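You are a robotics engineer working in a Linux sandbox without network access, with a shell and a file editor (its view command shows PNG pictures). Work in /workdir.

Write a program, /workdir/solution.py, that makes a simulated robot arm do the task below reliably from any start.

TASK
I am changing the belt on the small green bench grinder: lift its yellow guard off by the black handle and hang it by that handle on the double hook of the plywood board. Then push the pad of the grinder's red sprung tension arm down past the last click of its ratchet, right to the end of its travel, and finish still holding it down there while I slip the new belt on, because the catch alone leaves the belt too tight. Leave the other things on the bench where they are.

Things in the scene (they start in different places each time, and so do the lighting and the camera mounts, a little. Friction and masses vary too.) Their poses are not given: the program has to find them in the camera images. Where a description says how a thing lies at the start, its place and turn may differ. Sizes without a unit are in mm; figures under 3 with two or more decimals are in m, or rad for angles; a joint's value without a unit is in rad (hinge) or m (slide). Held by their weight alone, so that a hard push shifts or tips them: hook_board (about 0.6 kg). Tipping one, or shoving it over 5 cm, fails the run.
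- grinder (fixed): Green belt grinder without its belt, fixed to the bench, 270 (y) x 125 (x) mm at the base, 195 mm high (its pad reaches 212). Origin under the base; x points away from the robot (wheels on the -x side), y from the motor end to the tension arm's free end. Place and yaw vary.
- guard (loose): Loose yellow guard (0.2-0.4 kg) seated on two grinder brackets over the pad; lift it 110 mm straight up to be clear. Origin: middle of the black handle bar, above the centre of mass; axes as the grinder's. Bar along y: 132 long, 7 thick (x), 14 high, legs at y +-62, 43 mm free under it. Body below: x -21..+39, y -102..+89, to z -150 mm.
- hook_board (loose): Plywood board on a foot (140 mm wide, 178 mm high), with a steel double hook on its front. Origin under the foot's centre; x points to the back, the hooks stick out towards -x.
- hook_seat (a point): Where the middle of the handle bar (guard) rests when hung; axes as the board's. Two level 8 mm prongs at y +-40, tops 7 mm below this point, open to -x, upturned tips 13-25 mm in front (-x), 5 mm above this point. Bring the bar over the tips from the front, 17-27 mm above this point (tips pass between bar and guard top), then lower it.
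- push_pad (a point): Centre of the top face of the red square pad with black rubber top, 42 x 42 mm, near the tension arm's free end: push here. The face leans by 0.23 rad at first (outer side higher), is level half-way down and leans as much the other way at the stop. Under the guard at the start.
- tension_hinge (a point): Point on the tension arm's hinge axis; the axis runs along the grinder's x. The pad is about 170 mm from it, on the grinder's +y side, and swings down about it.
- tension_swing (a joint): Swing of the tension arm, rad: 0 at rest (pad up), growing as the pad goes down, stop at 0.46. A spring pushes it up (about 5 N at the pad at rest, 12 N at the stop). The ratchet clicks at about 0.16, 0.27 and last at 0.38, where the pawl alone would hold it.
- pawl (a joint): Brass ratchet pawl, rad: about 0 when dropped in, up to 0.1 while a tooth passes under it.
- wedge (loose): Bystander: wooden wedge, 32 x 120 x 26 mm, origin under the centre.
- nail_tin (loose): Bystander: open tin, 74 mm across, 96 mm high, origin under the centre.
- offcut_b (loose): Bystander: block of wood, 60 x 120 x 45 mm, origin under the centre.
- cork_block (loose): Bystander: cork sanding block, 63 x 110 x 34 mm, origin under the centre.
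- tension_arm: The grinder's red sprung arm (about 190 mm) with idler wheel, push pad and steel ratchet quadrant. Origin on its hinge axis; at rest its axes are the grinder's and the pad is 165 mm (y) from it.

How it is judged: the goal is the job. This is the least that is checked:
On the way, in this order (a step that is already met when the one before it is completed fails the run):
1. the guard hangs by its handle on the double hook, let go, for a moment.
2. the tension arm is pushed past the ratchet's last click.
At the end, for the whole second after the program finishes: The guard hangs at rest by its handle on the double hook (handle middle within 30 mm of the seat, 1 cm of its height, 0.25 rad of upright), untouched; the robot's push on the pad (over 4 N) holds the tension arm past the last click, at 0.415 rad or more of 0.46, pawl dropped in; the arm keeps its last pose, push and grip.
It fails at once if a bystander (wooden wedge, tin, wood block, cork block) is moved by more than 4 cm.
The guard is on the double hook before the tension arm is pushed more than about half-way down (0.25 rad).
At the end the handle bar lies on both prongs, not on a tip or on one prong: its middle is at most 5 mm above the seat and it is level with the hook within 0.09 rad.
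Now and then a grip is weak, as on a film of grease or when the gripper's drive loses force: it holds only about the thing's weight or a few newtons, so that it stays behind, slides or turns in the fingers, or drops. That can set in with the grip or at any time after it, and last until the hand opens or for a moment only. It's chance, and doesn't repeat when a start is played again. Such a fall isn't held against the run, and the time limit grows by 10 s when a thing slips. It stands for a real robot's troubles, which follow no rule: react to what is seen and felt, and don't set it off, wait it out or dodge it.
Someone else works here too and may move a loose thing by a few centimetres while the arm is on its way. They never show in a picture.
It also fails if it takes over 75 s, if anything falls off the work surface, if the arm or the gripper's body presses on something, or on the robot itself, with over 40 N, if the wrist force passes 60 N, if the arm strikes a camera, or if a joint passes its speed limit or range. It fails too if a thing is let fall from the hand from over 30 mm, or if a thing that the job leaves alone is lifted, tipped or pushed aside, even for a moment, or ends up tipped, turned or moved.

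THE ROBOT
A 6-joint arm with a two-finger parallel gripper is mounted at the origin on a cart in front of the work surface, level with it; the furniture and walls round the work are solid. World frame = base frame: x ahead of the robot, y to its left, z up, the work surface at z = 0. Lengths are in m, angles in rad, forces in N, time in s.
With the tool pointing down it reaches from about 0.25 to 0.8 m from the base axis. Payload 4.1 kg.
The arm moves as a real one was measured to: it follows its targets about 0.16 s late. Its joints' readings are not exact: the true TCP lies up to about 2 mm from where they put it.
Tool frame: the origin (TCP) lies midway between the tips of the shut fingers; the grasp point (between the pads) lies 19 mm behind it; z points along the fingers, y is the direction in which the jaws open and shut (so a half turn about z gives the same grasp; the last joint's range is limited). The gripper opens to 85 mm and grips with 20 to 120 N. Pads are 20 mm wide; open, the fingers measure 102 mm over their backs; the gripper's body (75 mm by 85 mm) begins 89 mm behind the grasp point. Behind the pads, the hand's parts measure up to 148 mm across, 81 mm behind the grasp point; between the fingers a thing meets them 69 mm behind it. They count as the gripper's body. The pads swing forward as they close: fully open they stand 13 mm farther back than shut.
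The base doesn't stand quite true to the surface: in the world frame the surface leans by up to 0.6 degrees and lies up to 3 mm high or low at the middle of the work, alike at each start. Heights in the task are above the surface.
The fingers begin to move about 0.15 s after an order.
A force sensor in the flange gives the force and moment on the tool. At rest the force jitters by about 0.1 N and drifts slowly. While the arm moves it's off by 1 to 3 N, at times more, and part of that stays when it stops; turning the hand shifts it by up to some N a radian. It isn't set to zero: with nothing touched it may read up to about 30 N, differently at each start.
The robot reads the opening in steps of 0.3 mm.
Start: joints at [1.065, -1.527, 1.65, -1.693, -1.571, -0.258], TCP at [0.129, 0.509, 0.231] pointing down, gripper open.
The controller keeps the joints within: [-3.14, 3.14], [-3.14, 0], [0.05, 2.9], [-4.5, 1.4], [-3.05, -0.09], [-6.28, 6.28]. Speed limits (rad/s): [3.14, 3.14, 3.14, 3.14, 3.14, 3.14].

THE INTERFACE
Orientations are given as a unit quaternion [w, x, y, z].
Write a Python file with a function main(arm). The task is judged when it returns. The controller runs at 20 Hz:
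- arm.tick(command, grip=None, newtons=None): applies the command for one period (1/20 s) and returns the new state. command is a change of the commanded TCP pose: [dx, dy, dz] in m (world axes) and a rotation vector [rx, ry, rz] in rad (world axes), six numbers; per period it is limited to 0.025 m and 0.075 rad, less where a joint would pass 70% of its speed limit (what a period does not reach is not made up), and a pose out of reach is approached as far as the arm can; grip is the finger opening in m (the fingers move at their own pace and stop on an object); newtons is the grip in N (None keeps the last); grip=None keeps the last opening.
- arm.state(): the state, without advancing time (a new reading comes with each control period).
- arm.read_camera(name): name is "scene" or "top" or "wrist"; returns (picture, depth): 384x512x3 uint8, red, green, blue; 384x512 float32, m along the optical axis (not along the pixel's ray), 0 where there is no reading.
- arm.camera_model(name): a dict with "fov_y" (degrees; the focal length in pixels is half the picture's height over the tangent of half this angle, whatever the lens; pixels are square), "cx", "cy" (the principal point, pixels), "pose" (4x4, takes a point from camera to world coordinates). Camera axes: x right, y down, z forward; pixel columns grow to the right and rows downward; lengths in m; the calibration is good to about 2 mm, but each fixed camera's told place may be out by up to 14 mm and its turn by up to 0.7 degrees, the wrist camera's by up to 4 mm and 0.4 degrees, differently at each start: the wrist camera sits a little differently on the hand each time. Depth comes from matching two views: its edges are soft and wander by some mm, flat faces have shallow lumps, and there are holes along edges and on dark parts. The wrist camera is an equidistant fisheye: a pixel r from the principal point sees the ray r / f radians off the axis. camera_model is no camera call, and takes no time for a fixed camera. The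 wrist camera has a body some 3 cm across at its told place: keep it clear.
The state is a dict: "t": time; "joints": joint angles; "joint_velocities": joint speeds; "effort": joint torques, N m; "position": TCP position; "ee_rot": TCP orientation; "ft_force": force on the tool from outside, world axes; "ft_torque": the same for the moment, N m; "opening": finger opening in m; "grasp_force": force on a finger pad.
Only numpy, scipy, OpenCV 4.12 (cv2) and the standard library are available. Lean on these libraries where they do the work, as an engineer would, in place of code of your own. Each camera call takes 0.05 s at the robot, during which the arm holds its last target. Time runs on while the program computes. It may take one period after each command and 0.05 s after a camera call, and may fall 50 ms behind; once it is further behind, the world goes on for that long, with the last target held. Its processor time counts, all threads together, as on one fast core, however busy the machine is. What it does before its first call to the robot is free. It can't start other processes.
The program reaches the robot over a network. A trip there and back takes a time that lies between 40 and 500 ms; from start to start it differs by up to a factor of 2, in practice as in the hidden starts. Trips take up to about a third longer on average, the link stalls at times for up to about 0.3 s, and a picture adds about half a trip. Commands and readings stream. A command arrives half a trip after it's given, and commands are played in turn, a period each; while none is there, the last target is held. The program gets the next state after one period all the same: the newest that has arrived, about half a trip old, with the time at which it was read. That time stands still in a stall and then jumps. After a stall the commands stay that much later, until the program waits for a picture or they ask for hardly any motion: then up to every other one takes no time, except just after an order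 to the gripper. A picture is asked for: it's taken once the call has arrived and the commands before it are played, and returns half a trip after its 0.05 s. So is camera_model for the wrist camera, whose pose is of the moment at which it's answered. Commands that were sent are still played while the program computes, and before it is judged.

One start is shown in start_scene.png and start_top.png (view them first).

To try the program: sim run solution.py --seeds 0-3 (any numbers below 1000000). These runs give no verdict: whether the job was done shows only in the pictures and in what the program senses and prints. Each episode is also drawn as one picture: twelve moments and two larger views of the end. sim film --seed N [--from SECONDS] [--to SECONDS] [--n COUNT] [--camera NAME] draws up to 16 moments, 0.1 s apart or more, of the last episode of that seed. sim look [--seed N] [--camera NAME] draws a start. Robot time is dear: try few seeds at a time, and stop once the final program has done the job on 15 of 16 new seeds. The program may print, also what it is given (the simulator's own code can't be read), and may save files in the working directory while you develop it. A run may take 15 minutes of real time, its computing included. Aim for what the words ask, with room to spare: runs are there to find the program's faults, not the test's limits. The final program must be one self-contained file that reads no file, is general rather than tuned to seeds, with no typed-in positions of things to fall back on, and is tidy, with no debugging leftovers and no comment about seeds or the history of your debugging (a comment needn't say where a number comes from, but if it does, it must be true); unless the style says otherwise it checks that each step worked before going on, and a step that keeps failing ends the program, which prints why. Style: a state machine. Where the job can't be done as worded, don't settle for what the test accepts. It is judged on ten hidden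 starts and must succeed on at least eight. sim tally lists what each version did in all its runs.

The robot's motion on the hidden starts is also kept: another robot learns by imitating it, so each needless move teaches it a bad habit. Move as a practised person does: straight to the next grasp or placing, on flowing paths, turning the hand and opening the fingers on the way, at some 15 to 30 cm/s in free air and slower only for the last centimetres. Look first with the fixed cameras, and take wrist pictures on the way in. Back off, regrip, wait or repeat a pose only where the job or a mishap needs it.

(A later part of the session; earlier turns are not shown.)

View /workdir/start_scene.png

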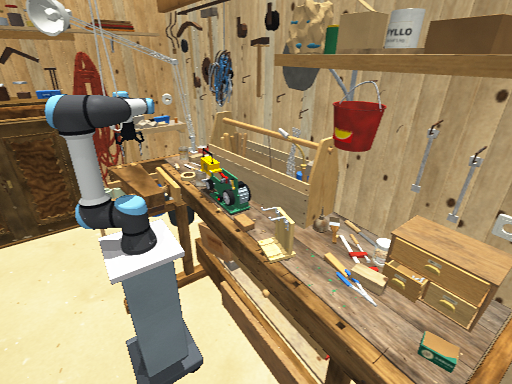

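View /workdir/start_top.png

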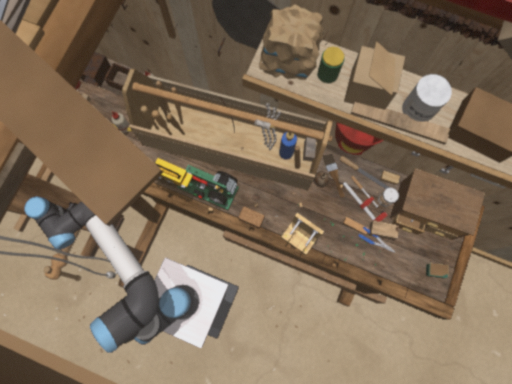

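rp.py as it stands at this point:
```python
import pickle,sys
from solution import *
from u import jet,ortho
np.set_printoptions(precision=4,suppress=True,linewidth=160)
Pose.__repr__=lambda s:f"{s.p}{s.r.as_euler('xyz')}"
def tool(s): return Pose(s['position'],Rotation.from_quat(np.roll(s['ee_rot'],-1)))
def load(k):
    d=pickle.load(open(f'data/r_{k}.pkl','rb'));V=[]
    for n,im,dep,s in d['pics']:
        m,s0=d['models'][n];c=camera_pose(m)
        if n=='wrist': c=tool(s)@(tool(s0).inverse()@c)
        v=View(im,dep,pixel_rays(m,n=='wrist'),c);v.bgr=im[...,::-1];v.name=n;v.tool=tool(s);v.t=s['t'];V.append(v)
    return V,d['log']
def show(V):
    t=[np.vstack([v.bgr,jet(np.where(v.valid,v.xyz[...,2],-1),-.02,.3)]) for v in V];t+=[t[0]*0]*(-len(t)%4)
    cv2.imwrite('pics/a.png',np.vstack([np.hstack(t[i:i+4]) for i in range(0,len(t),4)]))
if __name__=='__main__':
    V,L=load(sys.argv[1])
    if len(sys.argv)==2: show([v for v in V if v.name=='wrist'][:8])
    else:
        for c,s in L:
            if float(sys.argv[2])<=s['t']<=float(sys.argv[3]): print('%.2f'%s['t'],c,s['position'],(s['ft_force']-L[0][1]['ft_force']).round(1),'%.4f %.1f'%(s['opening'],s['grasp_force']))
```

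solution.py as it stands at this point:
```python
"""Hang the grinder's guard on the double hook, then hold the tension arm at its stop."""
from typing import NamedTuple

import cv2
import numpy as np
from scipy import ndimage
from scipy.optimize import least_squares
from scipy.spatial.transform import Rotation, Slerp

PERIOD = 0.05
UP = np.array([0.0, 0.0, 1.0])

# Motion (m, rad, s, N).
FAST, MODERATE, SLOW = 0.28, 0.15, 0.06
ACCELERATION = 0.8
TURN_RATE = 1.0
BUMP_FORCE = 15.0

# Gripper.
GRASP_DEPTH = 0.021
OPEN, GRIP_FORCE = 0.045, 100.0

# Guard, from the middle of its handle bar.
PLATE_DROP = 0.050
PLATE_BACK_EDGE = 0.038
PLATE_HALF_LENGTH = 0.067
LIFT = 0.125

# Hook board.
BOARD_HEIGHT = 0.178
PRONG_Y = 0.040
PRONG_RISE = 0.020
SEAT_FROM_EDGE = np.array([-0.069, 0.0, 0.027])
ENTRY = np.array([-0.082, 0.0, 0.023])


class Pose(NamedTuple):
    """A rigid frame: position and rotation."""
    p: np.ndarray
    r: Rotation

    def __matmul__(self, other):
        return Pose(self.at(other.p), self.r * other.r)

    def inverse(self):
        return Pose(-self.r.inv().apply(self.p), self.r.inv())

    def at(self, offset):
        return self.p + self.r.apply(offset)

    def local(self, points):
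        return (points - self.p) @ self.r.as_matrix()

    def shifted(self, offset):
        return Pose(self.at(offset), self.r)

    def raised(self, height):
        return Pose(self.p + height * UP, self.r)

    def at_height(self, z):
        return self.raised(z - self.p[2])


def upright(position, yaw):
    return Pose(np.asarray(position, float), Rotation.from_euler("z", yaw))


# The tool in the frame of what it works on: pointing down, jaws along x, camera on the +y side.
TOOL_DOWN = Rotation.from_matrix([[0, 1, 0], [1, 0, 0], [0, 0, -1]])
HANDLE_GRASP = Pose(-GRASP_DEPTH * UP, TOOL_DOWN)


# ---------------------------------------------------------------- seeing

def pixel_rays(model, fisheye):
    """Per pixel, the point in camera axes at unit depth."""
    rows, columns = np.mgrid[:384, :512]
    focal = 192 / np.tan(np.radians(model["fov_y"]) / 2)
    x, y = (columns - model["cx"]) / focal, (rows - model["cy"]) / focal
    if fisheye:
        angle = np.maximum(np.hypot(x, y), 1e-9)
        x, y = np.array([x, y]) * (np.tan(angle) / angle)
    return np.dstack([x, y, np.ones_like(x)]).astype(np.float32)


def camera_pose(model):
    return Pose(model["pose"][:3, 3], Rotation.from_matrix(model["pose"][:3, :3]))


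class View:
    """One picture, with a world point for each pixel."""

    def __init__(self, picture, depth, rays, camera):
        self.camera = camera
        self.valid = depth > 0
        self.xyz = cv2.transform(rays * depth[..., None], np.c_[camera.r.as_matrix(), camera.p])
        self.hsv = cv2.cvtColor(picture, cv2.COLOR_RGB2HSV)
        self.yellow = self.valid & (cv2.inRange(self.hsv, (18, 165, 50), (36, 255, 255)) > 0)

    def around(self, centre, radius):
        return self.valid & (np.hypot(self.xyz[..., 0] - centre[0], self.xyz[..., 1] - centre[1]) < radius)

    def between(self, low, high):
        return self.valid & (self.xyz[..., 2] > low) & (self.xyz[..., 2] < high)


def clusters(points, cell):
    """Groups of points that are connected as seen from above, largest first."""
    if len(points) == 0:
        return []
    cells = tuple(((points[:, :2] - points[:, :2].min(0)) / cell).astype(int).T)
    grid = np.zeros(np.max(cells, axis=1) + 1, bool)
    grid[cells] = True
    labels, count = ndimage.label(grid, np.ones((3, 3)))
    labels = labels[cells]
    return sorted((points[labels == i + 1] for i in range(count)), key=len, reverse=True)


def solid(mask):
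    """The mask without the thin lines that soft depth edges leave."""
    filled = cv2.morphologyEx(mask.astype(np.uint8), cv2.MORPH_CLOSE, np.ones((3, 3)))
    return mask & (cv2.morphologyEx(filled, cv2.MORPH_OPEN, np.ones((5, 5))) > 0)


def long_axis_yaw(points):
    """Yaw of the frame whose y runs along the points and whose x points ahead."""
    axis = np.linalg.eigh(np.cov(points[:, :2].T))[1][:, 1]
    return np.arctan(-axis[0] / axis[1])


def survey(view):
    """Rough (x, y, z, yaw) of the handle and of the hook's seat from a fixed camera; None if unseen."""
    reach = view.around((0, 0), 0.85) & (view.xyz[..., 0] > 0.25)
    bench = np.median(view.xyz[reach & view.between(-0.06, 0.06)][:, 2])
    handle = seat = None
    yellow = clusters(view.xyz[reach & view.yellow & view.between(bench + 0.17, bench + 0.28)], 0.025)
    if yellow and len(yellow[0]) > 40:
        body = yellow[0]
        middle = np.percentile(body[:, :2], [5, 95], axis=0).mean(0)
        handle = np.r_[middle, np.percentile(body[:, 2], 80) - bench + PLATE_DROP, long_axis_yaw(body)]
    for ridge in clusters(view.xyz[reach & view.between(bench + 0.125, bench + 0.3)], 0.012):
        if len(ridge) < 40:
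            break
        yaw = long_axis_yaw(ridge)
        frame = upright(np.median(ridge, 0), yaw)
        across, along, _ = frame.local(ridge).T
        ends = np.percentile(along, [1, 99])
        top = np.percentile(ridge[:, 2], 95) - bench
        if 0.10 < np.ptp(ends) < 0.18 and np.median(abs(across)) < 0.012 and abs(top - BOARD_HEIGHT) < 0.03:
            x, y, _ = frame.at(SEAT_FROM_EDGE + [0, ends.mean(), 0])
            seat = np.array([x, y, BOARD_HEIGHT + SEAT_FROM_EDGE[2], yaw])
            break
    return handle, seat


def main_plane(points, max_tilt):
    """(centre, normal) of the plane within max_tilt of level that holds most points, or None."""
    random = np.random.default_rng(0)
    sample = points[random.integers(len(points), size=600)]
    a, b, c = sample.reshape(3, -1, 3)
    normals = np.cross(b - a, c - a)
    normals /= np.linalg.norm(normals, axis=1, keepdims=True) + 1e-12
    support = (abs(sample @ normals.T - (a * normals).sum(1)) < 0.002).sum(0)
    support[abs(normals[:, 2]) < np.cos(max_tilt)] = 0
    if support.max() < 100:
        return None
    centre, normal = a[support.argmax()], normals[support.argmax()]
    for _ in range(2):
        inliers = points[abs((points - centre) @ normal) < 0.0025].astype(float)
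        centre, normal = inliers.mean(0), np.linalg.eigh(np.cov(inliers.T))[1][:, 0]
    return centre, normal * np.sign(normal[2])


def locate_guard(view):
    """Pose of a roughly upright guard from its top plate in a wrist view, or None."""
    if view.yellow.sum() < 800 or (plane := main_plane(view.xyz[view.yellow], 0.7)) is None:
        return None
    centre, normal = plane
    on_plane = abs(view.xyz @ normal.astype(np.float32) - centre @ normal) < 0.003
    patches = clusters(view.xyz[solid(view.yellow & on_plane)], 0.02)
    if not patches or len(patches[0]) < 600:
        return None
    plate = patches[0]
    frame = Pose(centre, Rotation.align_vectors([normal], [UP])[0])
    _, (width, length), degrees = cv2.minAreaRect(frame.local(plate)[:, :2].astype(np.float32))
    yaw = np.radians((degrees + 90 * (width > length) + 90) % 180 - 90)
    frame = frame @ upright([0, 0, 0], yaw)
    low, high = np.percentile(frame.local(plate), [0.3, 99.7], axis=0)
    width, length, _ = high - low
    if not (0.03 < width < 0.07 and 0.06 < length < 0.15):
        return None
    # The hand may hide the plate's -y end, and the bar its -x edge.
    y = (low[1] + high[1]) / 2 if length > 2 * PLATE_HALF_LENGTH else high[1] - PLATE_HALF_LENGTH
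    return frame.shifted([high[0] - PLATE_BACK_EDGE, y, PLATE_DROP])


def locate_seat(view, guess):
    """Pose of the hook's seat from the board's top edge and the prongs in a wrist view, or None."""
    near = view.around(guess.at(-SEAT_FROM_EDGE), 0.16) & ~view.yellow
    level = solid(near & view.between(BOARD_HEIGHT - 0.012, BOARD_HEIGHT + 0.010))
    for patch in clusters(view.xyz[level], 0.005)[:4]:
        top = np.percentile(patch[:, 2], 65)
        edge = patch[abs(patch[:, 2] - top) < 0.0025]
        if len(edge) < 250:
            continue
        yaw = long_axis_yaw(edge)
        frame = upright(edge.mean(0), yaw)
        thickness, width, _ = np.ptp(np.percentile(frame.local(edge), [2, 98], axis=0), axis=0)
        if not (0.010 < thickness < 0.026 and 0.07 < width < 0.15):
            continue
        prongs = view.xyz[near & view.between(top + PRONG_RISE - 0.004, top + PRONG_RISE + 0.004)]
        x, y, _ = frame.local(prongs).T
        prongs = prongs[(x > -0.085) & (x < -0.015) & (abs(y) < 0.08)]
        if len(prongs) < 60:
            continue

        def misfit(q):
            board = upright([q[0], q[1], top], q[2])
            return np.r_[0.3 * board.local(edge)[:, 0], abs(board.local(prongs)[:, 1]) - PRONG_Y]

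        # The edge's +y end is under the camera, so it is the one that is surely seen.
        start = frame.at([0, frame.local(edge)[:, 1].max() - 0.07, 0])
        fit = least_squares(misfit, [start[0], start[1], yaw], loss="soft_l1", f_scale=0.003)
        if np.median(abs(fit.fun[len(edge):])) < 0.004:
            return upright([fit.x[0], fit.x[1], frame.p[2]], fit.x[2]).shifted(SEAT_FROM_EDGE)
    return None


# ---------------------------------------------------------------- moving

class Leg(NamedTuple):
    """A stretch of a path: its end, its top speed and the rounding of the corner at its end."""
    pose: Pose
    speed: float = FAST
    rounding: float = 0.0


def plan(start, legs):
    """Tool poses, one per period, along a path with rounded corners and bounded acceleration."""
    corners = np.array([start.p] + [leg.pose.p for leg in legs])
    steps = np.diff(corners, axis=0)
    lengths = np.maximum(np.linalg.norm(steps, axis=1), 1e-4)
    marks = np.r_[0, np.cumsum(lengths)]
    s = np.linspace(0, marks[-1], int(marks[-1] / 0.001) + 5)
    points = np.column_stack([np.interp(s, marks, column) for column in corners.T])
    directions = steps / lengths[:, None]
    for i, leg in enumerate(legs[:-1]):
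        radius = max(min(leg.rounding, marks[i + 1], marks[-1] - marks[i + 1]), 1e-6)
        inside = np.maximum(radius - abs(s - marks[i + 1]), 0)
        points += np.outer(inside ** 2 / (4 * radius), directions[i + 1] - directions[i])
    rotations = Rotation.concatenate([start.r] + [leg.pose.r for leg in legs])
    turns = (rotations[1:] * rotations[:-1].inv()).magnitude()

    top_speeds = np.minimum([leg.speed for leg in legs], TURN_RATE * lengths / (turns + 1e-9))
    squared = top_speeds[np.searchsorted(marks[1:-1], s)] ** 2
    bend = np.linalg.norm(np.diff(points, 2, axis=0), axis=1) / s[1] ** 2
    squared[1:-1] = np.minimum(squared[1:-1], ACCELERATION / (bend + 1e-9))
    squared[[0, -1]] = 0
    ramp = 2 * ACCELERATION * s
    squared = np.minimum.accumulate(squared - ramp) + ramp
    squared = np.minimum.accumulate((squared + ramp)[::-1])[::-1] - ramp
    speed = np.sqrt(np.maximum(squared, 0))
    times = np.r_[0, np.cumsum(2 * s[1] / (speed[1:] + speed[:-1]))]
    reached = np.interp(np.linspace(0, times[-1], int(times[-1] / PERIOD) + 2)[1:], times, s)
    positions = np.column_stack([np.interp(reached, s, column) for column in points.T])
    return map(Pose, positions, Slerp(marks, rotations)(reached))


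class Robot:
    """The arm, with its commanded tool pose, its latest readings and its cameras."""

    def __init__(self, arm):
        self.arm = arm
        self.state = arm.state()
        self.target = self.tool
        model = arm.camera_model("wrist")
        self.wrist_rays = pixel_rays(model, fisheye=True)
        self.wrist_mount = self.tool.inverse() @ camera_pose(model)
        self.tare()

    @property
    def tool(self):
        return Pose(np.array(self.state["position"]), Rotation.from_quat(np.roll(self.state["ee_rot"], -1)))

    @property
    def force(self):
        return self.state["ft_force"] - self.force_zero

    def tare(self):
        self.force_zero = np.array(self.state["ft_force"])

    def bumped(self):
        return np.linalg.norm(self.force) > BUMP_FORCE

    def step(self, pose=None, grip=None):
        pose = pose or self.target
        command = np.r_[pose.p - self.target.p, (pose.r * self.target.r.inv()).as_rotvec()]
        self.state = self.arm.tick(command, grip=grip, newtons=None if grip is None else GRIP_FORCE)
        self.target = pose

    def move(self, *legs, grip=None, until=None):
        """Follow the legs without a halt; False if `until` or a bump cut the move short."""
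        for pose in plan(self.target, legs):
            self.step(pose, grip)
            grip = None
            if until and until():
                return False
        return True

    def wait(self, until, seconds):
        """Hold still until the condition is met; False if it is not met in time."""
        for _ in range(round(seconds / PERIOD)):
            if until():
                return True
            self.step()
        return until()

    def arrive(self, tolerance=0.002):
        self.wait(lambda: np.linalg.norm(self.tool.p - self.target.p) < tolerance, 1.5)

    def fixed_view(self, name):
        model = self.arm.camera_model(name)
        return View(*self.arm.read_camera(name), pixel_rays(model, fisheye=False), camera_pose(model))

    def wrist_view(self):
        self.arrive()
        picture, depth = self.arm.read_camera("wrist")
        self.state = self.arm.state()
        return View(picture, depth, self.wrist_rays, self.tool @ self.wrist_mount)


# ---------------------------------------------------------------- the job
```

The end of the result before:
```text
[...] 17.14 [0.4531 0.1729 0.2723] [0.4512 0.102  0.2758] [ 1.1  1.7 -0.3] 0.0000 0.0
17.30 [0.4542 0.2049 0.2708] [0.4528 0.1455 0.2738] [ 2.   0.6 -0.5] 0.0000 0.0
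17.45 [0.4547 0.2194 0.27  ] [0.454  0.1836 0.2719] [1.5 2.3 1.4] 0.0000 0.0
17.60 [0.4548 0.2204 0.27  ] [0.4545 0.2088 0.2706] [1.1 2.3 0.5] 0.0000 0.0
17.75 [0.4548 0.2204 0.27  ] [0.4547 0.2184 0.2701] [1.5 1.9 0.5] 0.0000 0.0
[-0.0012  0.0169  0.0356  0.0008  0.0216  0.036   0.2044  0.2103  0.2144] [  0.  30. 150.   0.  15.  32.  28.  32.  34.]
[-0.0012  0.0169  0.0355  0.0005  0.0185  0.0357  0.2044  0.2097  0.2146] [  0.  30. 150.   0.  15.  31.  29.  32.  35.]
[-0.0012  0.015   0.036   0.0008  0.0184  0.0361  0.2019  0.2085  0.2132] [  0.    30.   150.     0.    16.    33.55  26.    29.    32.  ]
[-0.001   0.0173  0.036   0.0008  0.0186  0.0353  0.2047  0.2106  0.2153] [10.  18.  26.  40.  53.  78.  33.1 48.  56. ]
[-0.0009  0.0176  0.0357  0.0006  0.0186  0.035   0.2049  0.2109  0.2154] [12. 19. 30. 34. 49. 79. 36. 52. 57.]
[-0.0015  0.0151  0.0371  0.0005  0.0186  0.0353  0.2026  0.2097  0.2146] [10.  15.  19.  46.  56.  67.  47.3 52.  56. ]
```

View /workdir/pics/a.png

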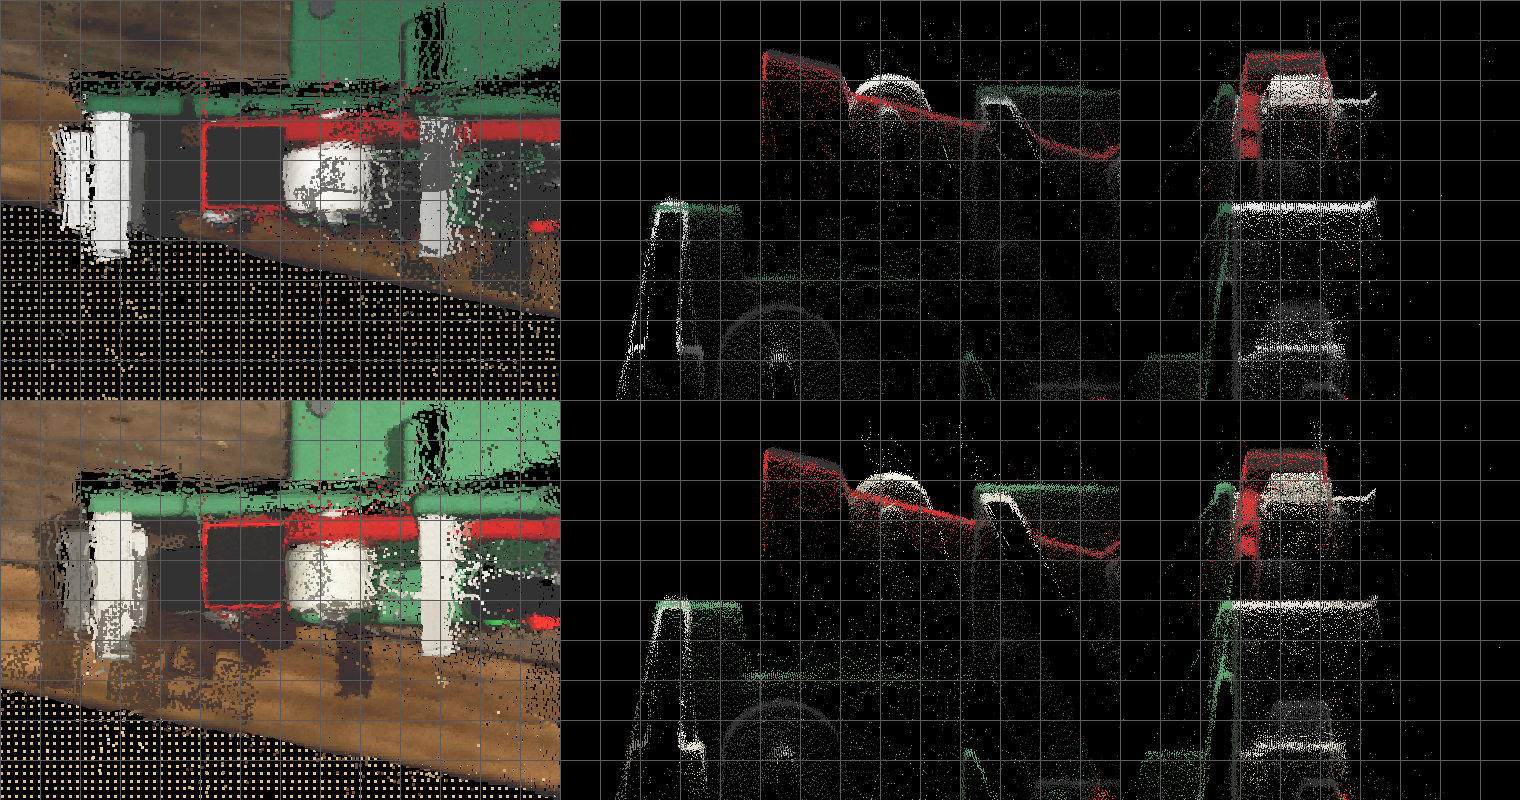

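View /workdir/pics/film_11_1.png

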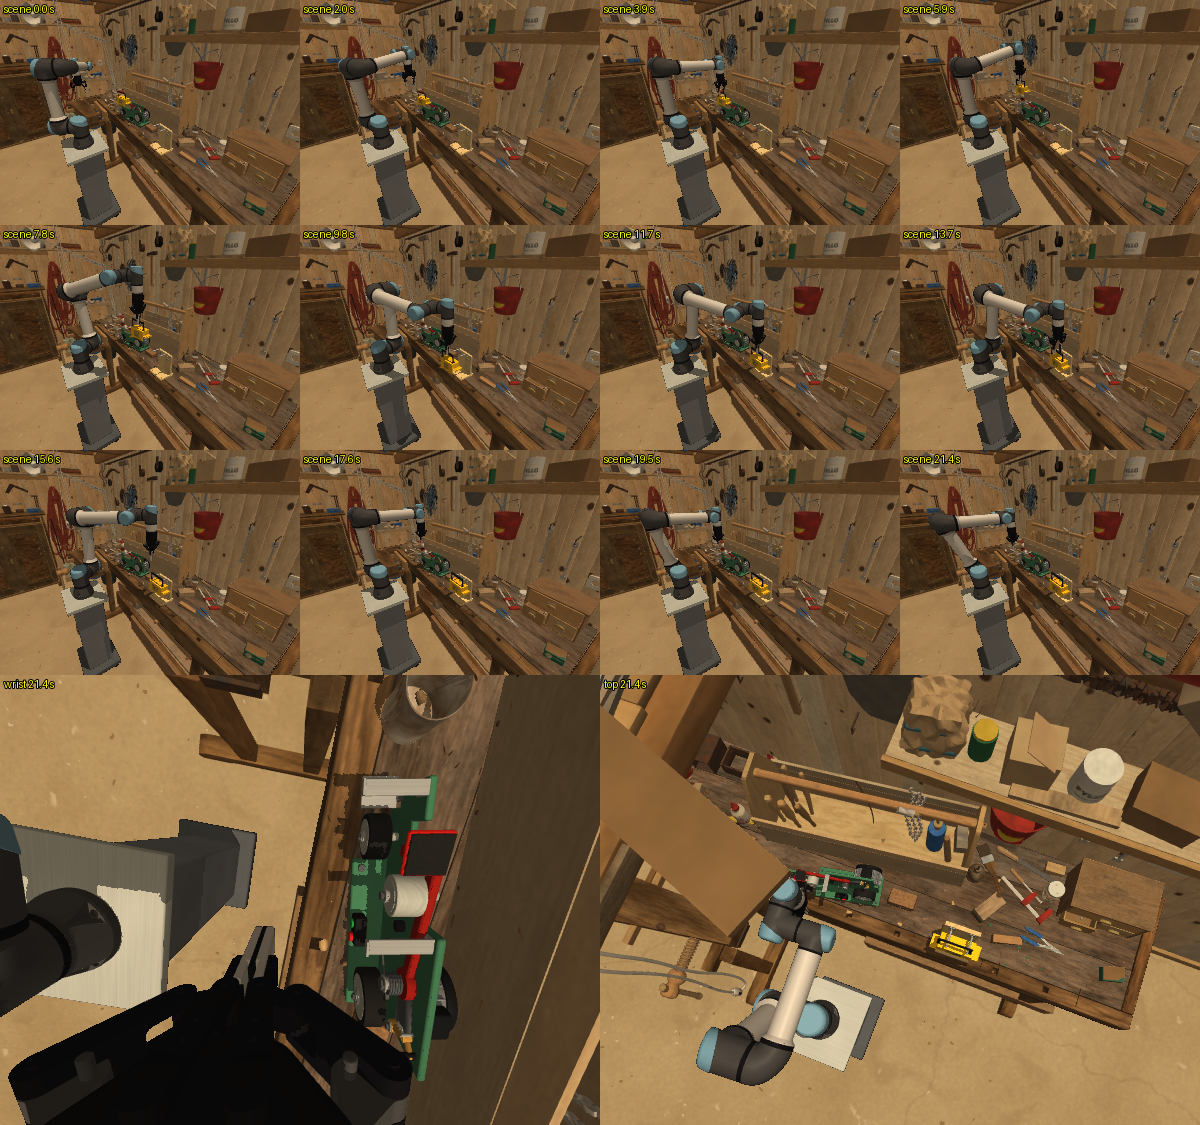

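```bash
cd /workdir; python3 - <<'E'
s=open('solution.py').read()
s=s.replace('''ENTRY = np.array([-0.082, 0.0, 0.023])
''','''ENTRY = np.array([-0.080, 0.0, 0.024])

# Tension arm.
PAD_FROM_HANDLE = np.array([0.017, 0.018, -0.068])
PAD_FROM_HINGE = np.array([0.0, 0.165, 0.041])
STOP_SWING = 0.46
HOLD_FORCE = 19.0
PRESS_LEAD = 0.0025
''')
s=s.replace('''# ---------------------------------------------------------------- moving
''','''def locate_pad(view, guess):
    """Pose of the pad at rest from its black rubber top in a wrist view, or None."""
    rubber = view.around(guess.p, 0.06) & view.between(guess.p[2] - 0.012, guess.p[2] + 0.012)
    rubber &= (view.hsv[..., 2] < 95) & (view.hsv[..., 1] < 140)
    for patch in clusters(view.xyz[solid(rubber)], 0.003)[:3]:
        low, high = np.percentile(guess.local(patch), [1, 99], axis=0)
        if np.all(abs((high - low)[:2] - 0.036) < 0.008):
            return guess.shifted((low + high) / 2)
    return None


def hangs_well(guard, seat):
    """Whether the bar lies level across both prongs, behind their tips."""
    offset = seat.inverse() @ guard
    x, y, z = offset.p
    skew, _, slope = offset.r.apply([0, 1, 0])
    return -0.011 < x < 0.02 and abs(y) < 0.018 and abs(z) < 0.004 and abs(slope) < 0.06 and abs(skew) < 0.2


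def pushing_pose(pad, swing):
    """Tool pose with the shut fingertips on the middle of the pad at the given swing."""
    travel = Rotation.from_euler("x", -swing).apply(PAD_FROM_HINGE) - PAD_FROM_HINGE
    corner_contact = FINGER_HALF_WIDTH * abs(np.tan(swing - STOP_SWING / 2))
    return (pad @ Pose(travel, TOOL_DOWN)).raised(corner_contact)


# ---------------------------------------------------------------- moving
''')
s=s.replace("GRASP_DEPTH = 0.021\n","GRASP_DEPTH = 0.025\nFINGER_HALF_WIDTH = 0.010\n")
s=s.replace('''        return self.raised(z - self.p[2])
''','''        return self.raised(z - self.p[2])

    def levelled(self):
        x, y, _ = self.r.apply([0, 1, 0])
        return upright(self.p, np.arctan2(-x, y))
''')
a=s.index("    def arrive(");b=s.index("    def fixed_view")
s=s[:a]+'''    def settle(self):
        """Give the arm the time by which it trails its targets."""
        for _ in range(4):
            self.step()

'''+s[b:]
s=s.replace("        self.arrive()\n","")
s=s.replace('''    def step(self''','''    def empty(self):
        return self.state["opening"] < 0.001

    def step(self''')
s=s.replace("from typing","from collections import Counter\nfrom typing")
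s+='''
class Abort(Exception):
    """The job cannot go on."""


class Job:
    """State machine: each state is a method that does one step, checks it and returns the next state."""

    def __init__(self, robot):
        self.robot = robot
        self.guard = self.seat = self.pad = None
        self.grasp = HANDLE_GRASP
        self.carry_height = None

    def run(self):
        visits = Counter()
        state = self.survey_bench
        while state:
            name = state.__name__
            visits[name] += 1
            if visits[name] > 5:
                raise Abort(f"step '{name}' keeps failing")
            print(f"{self.robot.state['t']:5.1f} s  {name}")
            state = state()

    def survey_bench(self):
        handles, seats = zip(*(survey(self.robot.fixed_view(name)) for name in ("scene", "top")))
        poses = []
        for sightings in (handles, seats):
            seen = [one for one in sightings if one is not None]
            if not seen:
                return self.survey_bench
            *position, yaw = np.mean(seen, axis=0)
            poses.append(upright(position, yaw))
        self.guard, self.seat = poses
        return self.approach_guard

    def approach_guard(self):
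        robot = self.robot
        hover = (self.guard.levelled() @ HANDLE_GRASP).raised(0.07)
        halfway = Pose((robot.target.p + hover.p) / 2, Rotation.concatenate([robot.target.r, hover.r]).mean())
        robot.move(Leg(halfway.at_height(hover.p[2]), FAST, 0.1), Leg(hover))
        robot.settle()
        guard = locate_guard(robot.wrist_view())
        if guard is None:
            return self.survey_bench
        self.guard = guard
        if self.pad is None:
            self.pad = guard.levelled().shifted(PAD_FROM_HANDLE)
            self.carry_height = guard.p[2] + LIFT
        return self.grasp_handle

    def grasp_handle(self):
        robot = self.robot
        self.grasp = HANDLE_GRASP
        goal = self.guard @ self.grasp
        robot.tare()
        if robot.move(Leg(goal.raised(0.04), MODERATE, 0.02), Leg(goal, 0.1), grip=OPEN, until=robot.bumped):
            robot.step(grip=0.0)
            if robot.wait(lambda: robot.state["grasp_force"] > 10 or robot.state["opening"] < 0.005, 1.5):
                robot.step()
                if not robot.empty():
                    return self.carry_to_board
        return self.recover

    def carry_to_board(self):
        robot = self.robot
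        lifted = self.guard.levelled().at_height(self.carry_height + 0.01) @ self.grasp
        lookout = self.seat.shifted(ENTRY).at_height(self.carry_height - 0.02) @ self.grasp
        if not robot.move(Leg(robot.target.raised(0.02), 0.1), Leg(lifted, FAST, 0.025), Leg(lookout), until=self.trouble):
            return self.recover
        robot.settle()
        return self.lower_before_hook

    def trouble(self):
        return self.robot.empty() or self.robot.bumped()

    def look_at_hook(self):
        view = self.robot.wrist_view()
        guard, seat = locate_guard(view), locate_seat(view, self.seat)
        if guard is None or seat is None:
            return False
        self.guard, self.seat = guard, seat
        self.grasp = guard.inverse() @ self.robot.tool
        return True

    def lower_before_hook(self):
        robot = self.robot
        seen = self.look_at_hook()
        if robot.empty():
            return self.recover
        if not seen:
            return self.lower_before_hook
        entry = self.seat.shifted(ENTRY) @ self.grasp
        if not robot.move(Leg(entry.at_height(robot.target.p[2] - 0.02), FAST, 0.02), Leg(entry), until=self.trouble):
            return self.recover
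        robot.settle()
        return self.hang

    def hang(self):
        robot = self.robot
        seen = self.look_at_hook()
        if robot.empty():
            return self.recover
        if not seen:
            return self.hang
        robot.tare()
        seated = self.seat @ self.grasp
        if not robot.move(Leg(seated.raised(ENTRY[2]), MODERATE, 0.012), Leg(seated.raised(0.001), SLOW), until=self.trouble):
            return self.recover
        robot.settle()
        return self.release

    def release(self):
        robot = self.robot
        self.look_at_hook()
        robot.step(grip=OPEN)
        robot.wait(lambda: robot.state["opening"] > OPEN - 0.015, 1.5)
        if not (self.look_at_hook() and hangs_well(self.guard, self.seat)):
            return self.recover
        return self.approach_pad

    def recover(self):
        robot = self.robot
        robot.wait(lambda: False, 1.0)
        robot.fixed_view("scene"), robot.fixed_view("top"), robot.wrist_view()
        raise Abort("lost")

    def approach_pad(self):
        robot = self.robot
        hover = pushing_pose(self.pad, 0).raised(0.04)
        hover = Pose(hover.p - self.pad.r.apply([0, 0.02, 0]), hover.r)
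        robot.move(Leg(robot.target.at_height(hover.p[2] + 0.03), FAST, 0.05), Leg(hover), grip=0.0,
                   grip_above=self.seat.p[2] + 0.05)
        robot.settle()
        return self.push_pad

    def push_pad(self):
        robot = self.robot
        pad = locate_pad(robot.wrist_view(), self.pad)
        if pad is None:
            return self.push_pad
        self.pad = pad
        robot.tare()
        arc = [Leg(pushing_pose(pad, swing), 0.08, 0.005) for swing in np.linspace(0, STOP_SWING - 0.03, 5)]
        robot.move(Leg(arc[0].pose.raised(0.012), MODERATE, 0.01), *arc, until=lambda: robot.force[2] > 25)
        robot.settle()
        return self.press_to_stop

    def press_to_stop(self):
        robot = self.robot
        for _ in range(70):
            z = max(robot.target.p[2] - 0.0005, robot.tool.p[2] - PRESS_LEAD)
            robot.step(robot.target.at_height(z) if robot.force[2] < HOLD_FORCE else None)
        return None


def main(arm):
    try:
        Job(Robot(arm)).run()
    except Abort as reason:
        print(f"Stopped: {reason}")
'''
s=s.replace('''grip=None, until=None):''','''grip=None, grip_above=-np.inf, until=None):''').replace('''            self.step(pose, grip)
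            grip = None
''','''            if grip is not None and pose.p[2] > grip_above:
                self.step(pose, grip)
                grip = None
            else:
                self.step(pose)
''')
open('solution.py','w').write(s)
E
cat >> rec.py <<'E'
_lk=Job.look_at_hook
def _l(s,*a):
    ok=_lk(s,*a);print('      ',ok,'grasp',s.grasp,'seat',s.seat.p,'rel',s.seat.inverse()@s.guard,s.robot.force.round(1),round(s.robot.state['grasp_force']));return ok
Job.look_at_hook=_l
E
cat solution.py rec.py > dev.py; sim run dev.py --seeds 2-5 | grep -v drawn;  python3 rp.py 2979 14.5 30
```

```text
seed 2: ran (13.84 s)
  peaks (forces smoothed over 0.04 s; joint_speed as a share of its limit): {'wrist_N': 3.35, 'joint_speed': 0.33}; upsets: ['hook_board was moved 19 mm at 10.2 s']
  printed:
    key 2979
      0.0 s  survey_bench
      0.0 s  approach_guard
      2.7 s  grasp_handle
      4.2 s  carry_to_board
      7.5 s  lower_before_hook
           True grasp [-0.0009 -0.0016 -0.0248][ 3.1403 -0.004   1.5849] seat [ 0.4884 -0.3071  0.2007] rel [-0.0837  0.0157  0.1812][-0.0036  0.0019 -0.03  ] [ 0.4 -1.7 -2.2] 92
      8.8 s  hang
           True grasp [-0.0021 -0.0008 -0.0248][ 3.1398 -0.0033  1.5541] seat [ 0.4882 -0.3037  0.2007] rel [-0.0781 -0.0052  0.0241][0.0011 0.0009 0.0463] [ 0.3 -1.9 -1.8] 92
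     10.3 s  release
           True grasp [-0.0011 -0.0013 -0.0248][ 3.1367 -0.0036  1.5676] seat [ 0.4981 -0.2875  0.2009] rel [-0.0072 -0.0174  0.001 ][ 0.0001  0.0038 -0.0163] [-0.2  0.   0.1] 92
           True grasp [-0.0021 -0.0006 -0.0243][-3.1411  0.0087  1.5631] seat [ 0.498  -0.2875  0.2016] rel [-0.0062 -0.0183 -0.0005][ 0.0121 -0.0023 -0.0174] [-0.4  0.2  2.2] 0
     11.0 s  recover
    Stopped: lost
seed 3: ran (7.8 s)
  peaks (forces smoothed over 0.04 s; joint_speed as a share of its limit): {'wrist_N': 3.2, 'joint_speed': 0.23}
  printed:
    key 35643
      0.0 s  survey_bench
      0.0 s  approach_guard
      2.8 s  grasp_handle
      4.3 s  carry_to_board
      4.9 s  recover
    Stopped: lost
seed 4: ran (21.17 s)
  peaks (forces smoothed over 0.04 s; joint_speed as a share of its limit): {'wrist_N': 28.93, 'joint_speed': 0.24}
  printed:
    key 89531
      0.0 s  survey_bench
      0.0 s  approach_guard
      3.0 s  grasp_handle
      4.5 s  carry_to_board
      7.8 s  lower_before_hook
           True grasp [-0.0003 -0.002  -0.0249][ 3.1356 -0.0014  1.5688] seat [ 0.5222 -0.4028  0.1976] rel [-0.0964  0.0041  0.1808][-0.0007  0.0065 -0.0283] [ 0.2  1.6 -2.6] 95
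      9.1 s  hang
           True grasp [-0.0005 -0.0025 -0.0249][ 3.1351 -0.0011  1.5696] seat [ 0.5225 -0.401   0.1973] rel [-0.0802 -0.0015  0.0243][0.001  0.0009 0.003 ] [ 0.   0.5 -2.1] 95
     10.6 s  release
           True grasp [-0.0006 -0.0022 -0.0249][3.1355 0.0004 1.5597] seat [ 0.5236 -0.4021  0.1982] rel [-0.001   0.0009  0.0001][ 0.0019 -0.     -0.0007] [-0.5 -0.1  2.7] 95
           True grasp [-0.0001 -0.0025 -0.0248][3.1305 0.0076 1.5682] seat [ 0.5233 -0.4013  0.1984] rel [-0.001   0.     -0.0002][0.0088 0.0046 0.0102] [-0.3  0.   2.6] 0
     11.4 s  approach_pad
     14.4 s  push_pad
     16.3 s  press_to_stop
seed 5: ran (22.18 s)
  peaks (forces smoothed over 0.04 s; joint_speed as a share of its limit): {'wrist_N': 29.02, 'joint_speed': 0.27}
  printed:
    key 16556
      0.0 s  survey_bench
      0.0 s  approach_guard
      3.0 s  grasp_handle
      4.5 s  carry_to_board
      8.3 s  lower_before_hook
           True grasp [-0.0013 -0.0013 -0.0245][ 3.138  -0.002   1.5711] seat [ 0.4435 -0.4526  0.2004] rel [-0.0888 -0.0026  0.1805][-0.0014  0.0037 -0.0079] [ 0.4  0.2 -2.5] 91
      9.6 s  hang
           True grasp [-0.0014 -0.0015 -0.0245][ 3.1385 -0.0023  1.5775] seat [ 0.4432 -0.4512  0.1984] rel [-0.0799 -0.0016  0.0265][ 0.0005 -0.0002 -0.    ] [-0.1 -0.1 -1.4] 91
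     11.1 s  release
           True grasp [-0.0013 -0.0019 -0.0246][3.1358 0.0017 1.5741] seat [ 0.445  -0.4518  0.1999] rel [-0.0017  0.0012 -0.0002][ 0.0042  0.0027 -0.0185] [-0.5  0.4  3.8] 92
           True grasp [-0.0014 -0.0022 -0.0247][-3.14    0.0072  1.5661] seat [ 0.4442 -0.4507  0.2001] rel [-0.0012  0.0001 -0.0004][ 0.0096 -0.0047  0.0178] [ 0.1 -0.2  1.5] 0
     11.9 s  approach_pad
     15.3 s  push_pad
     17.3 s  press_to_stop
4 run
```

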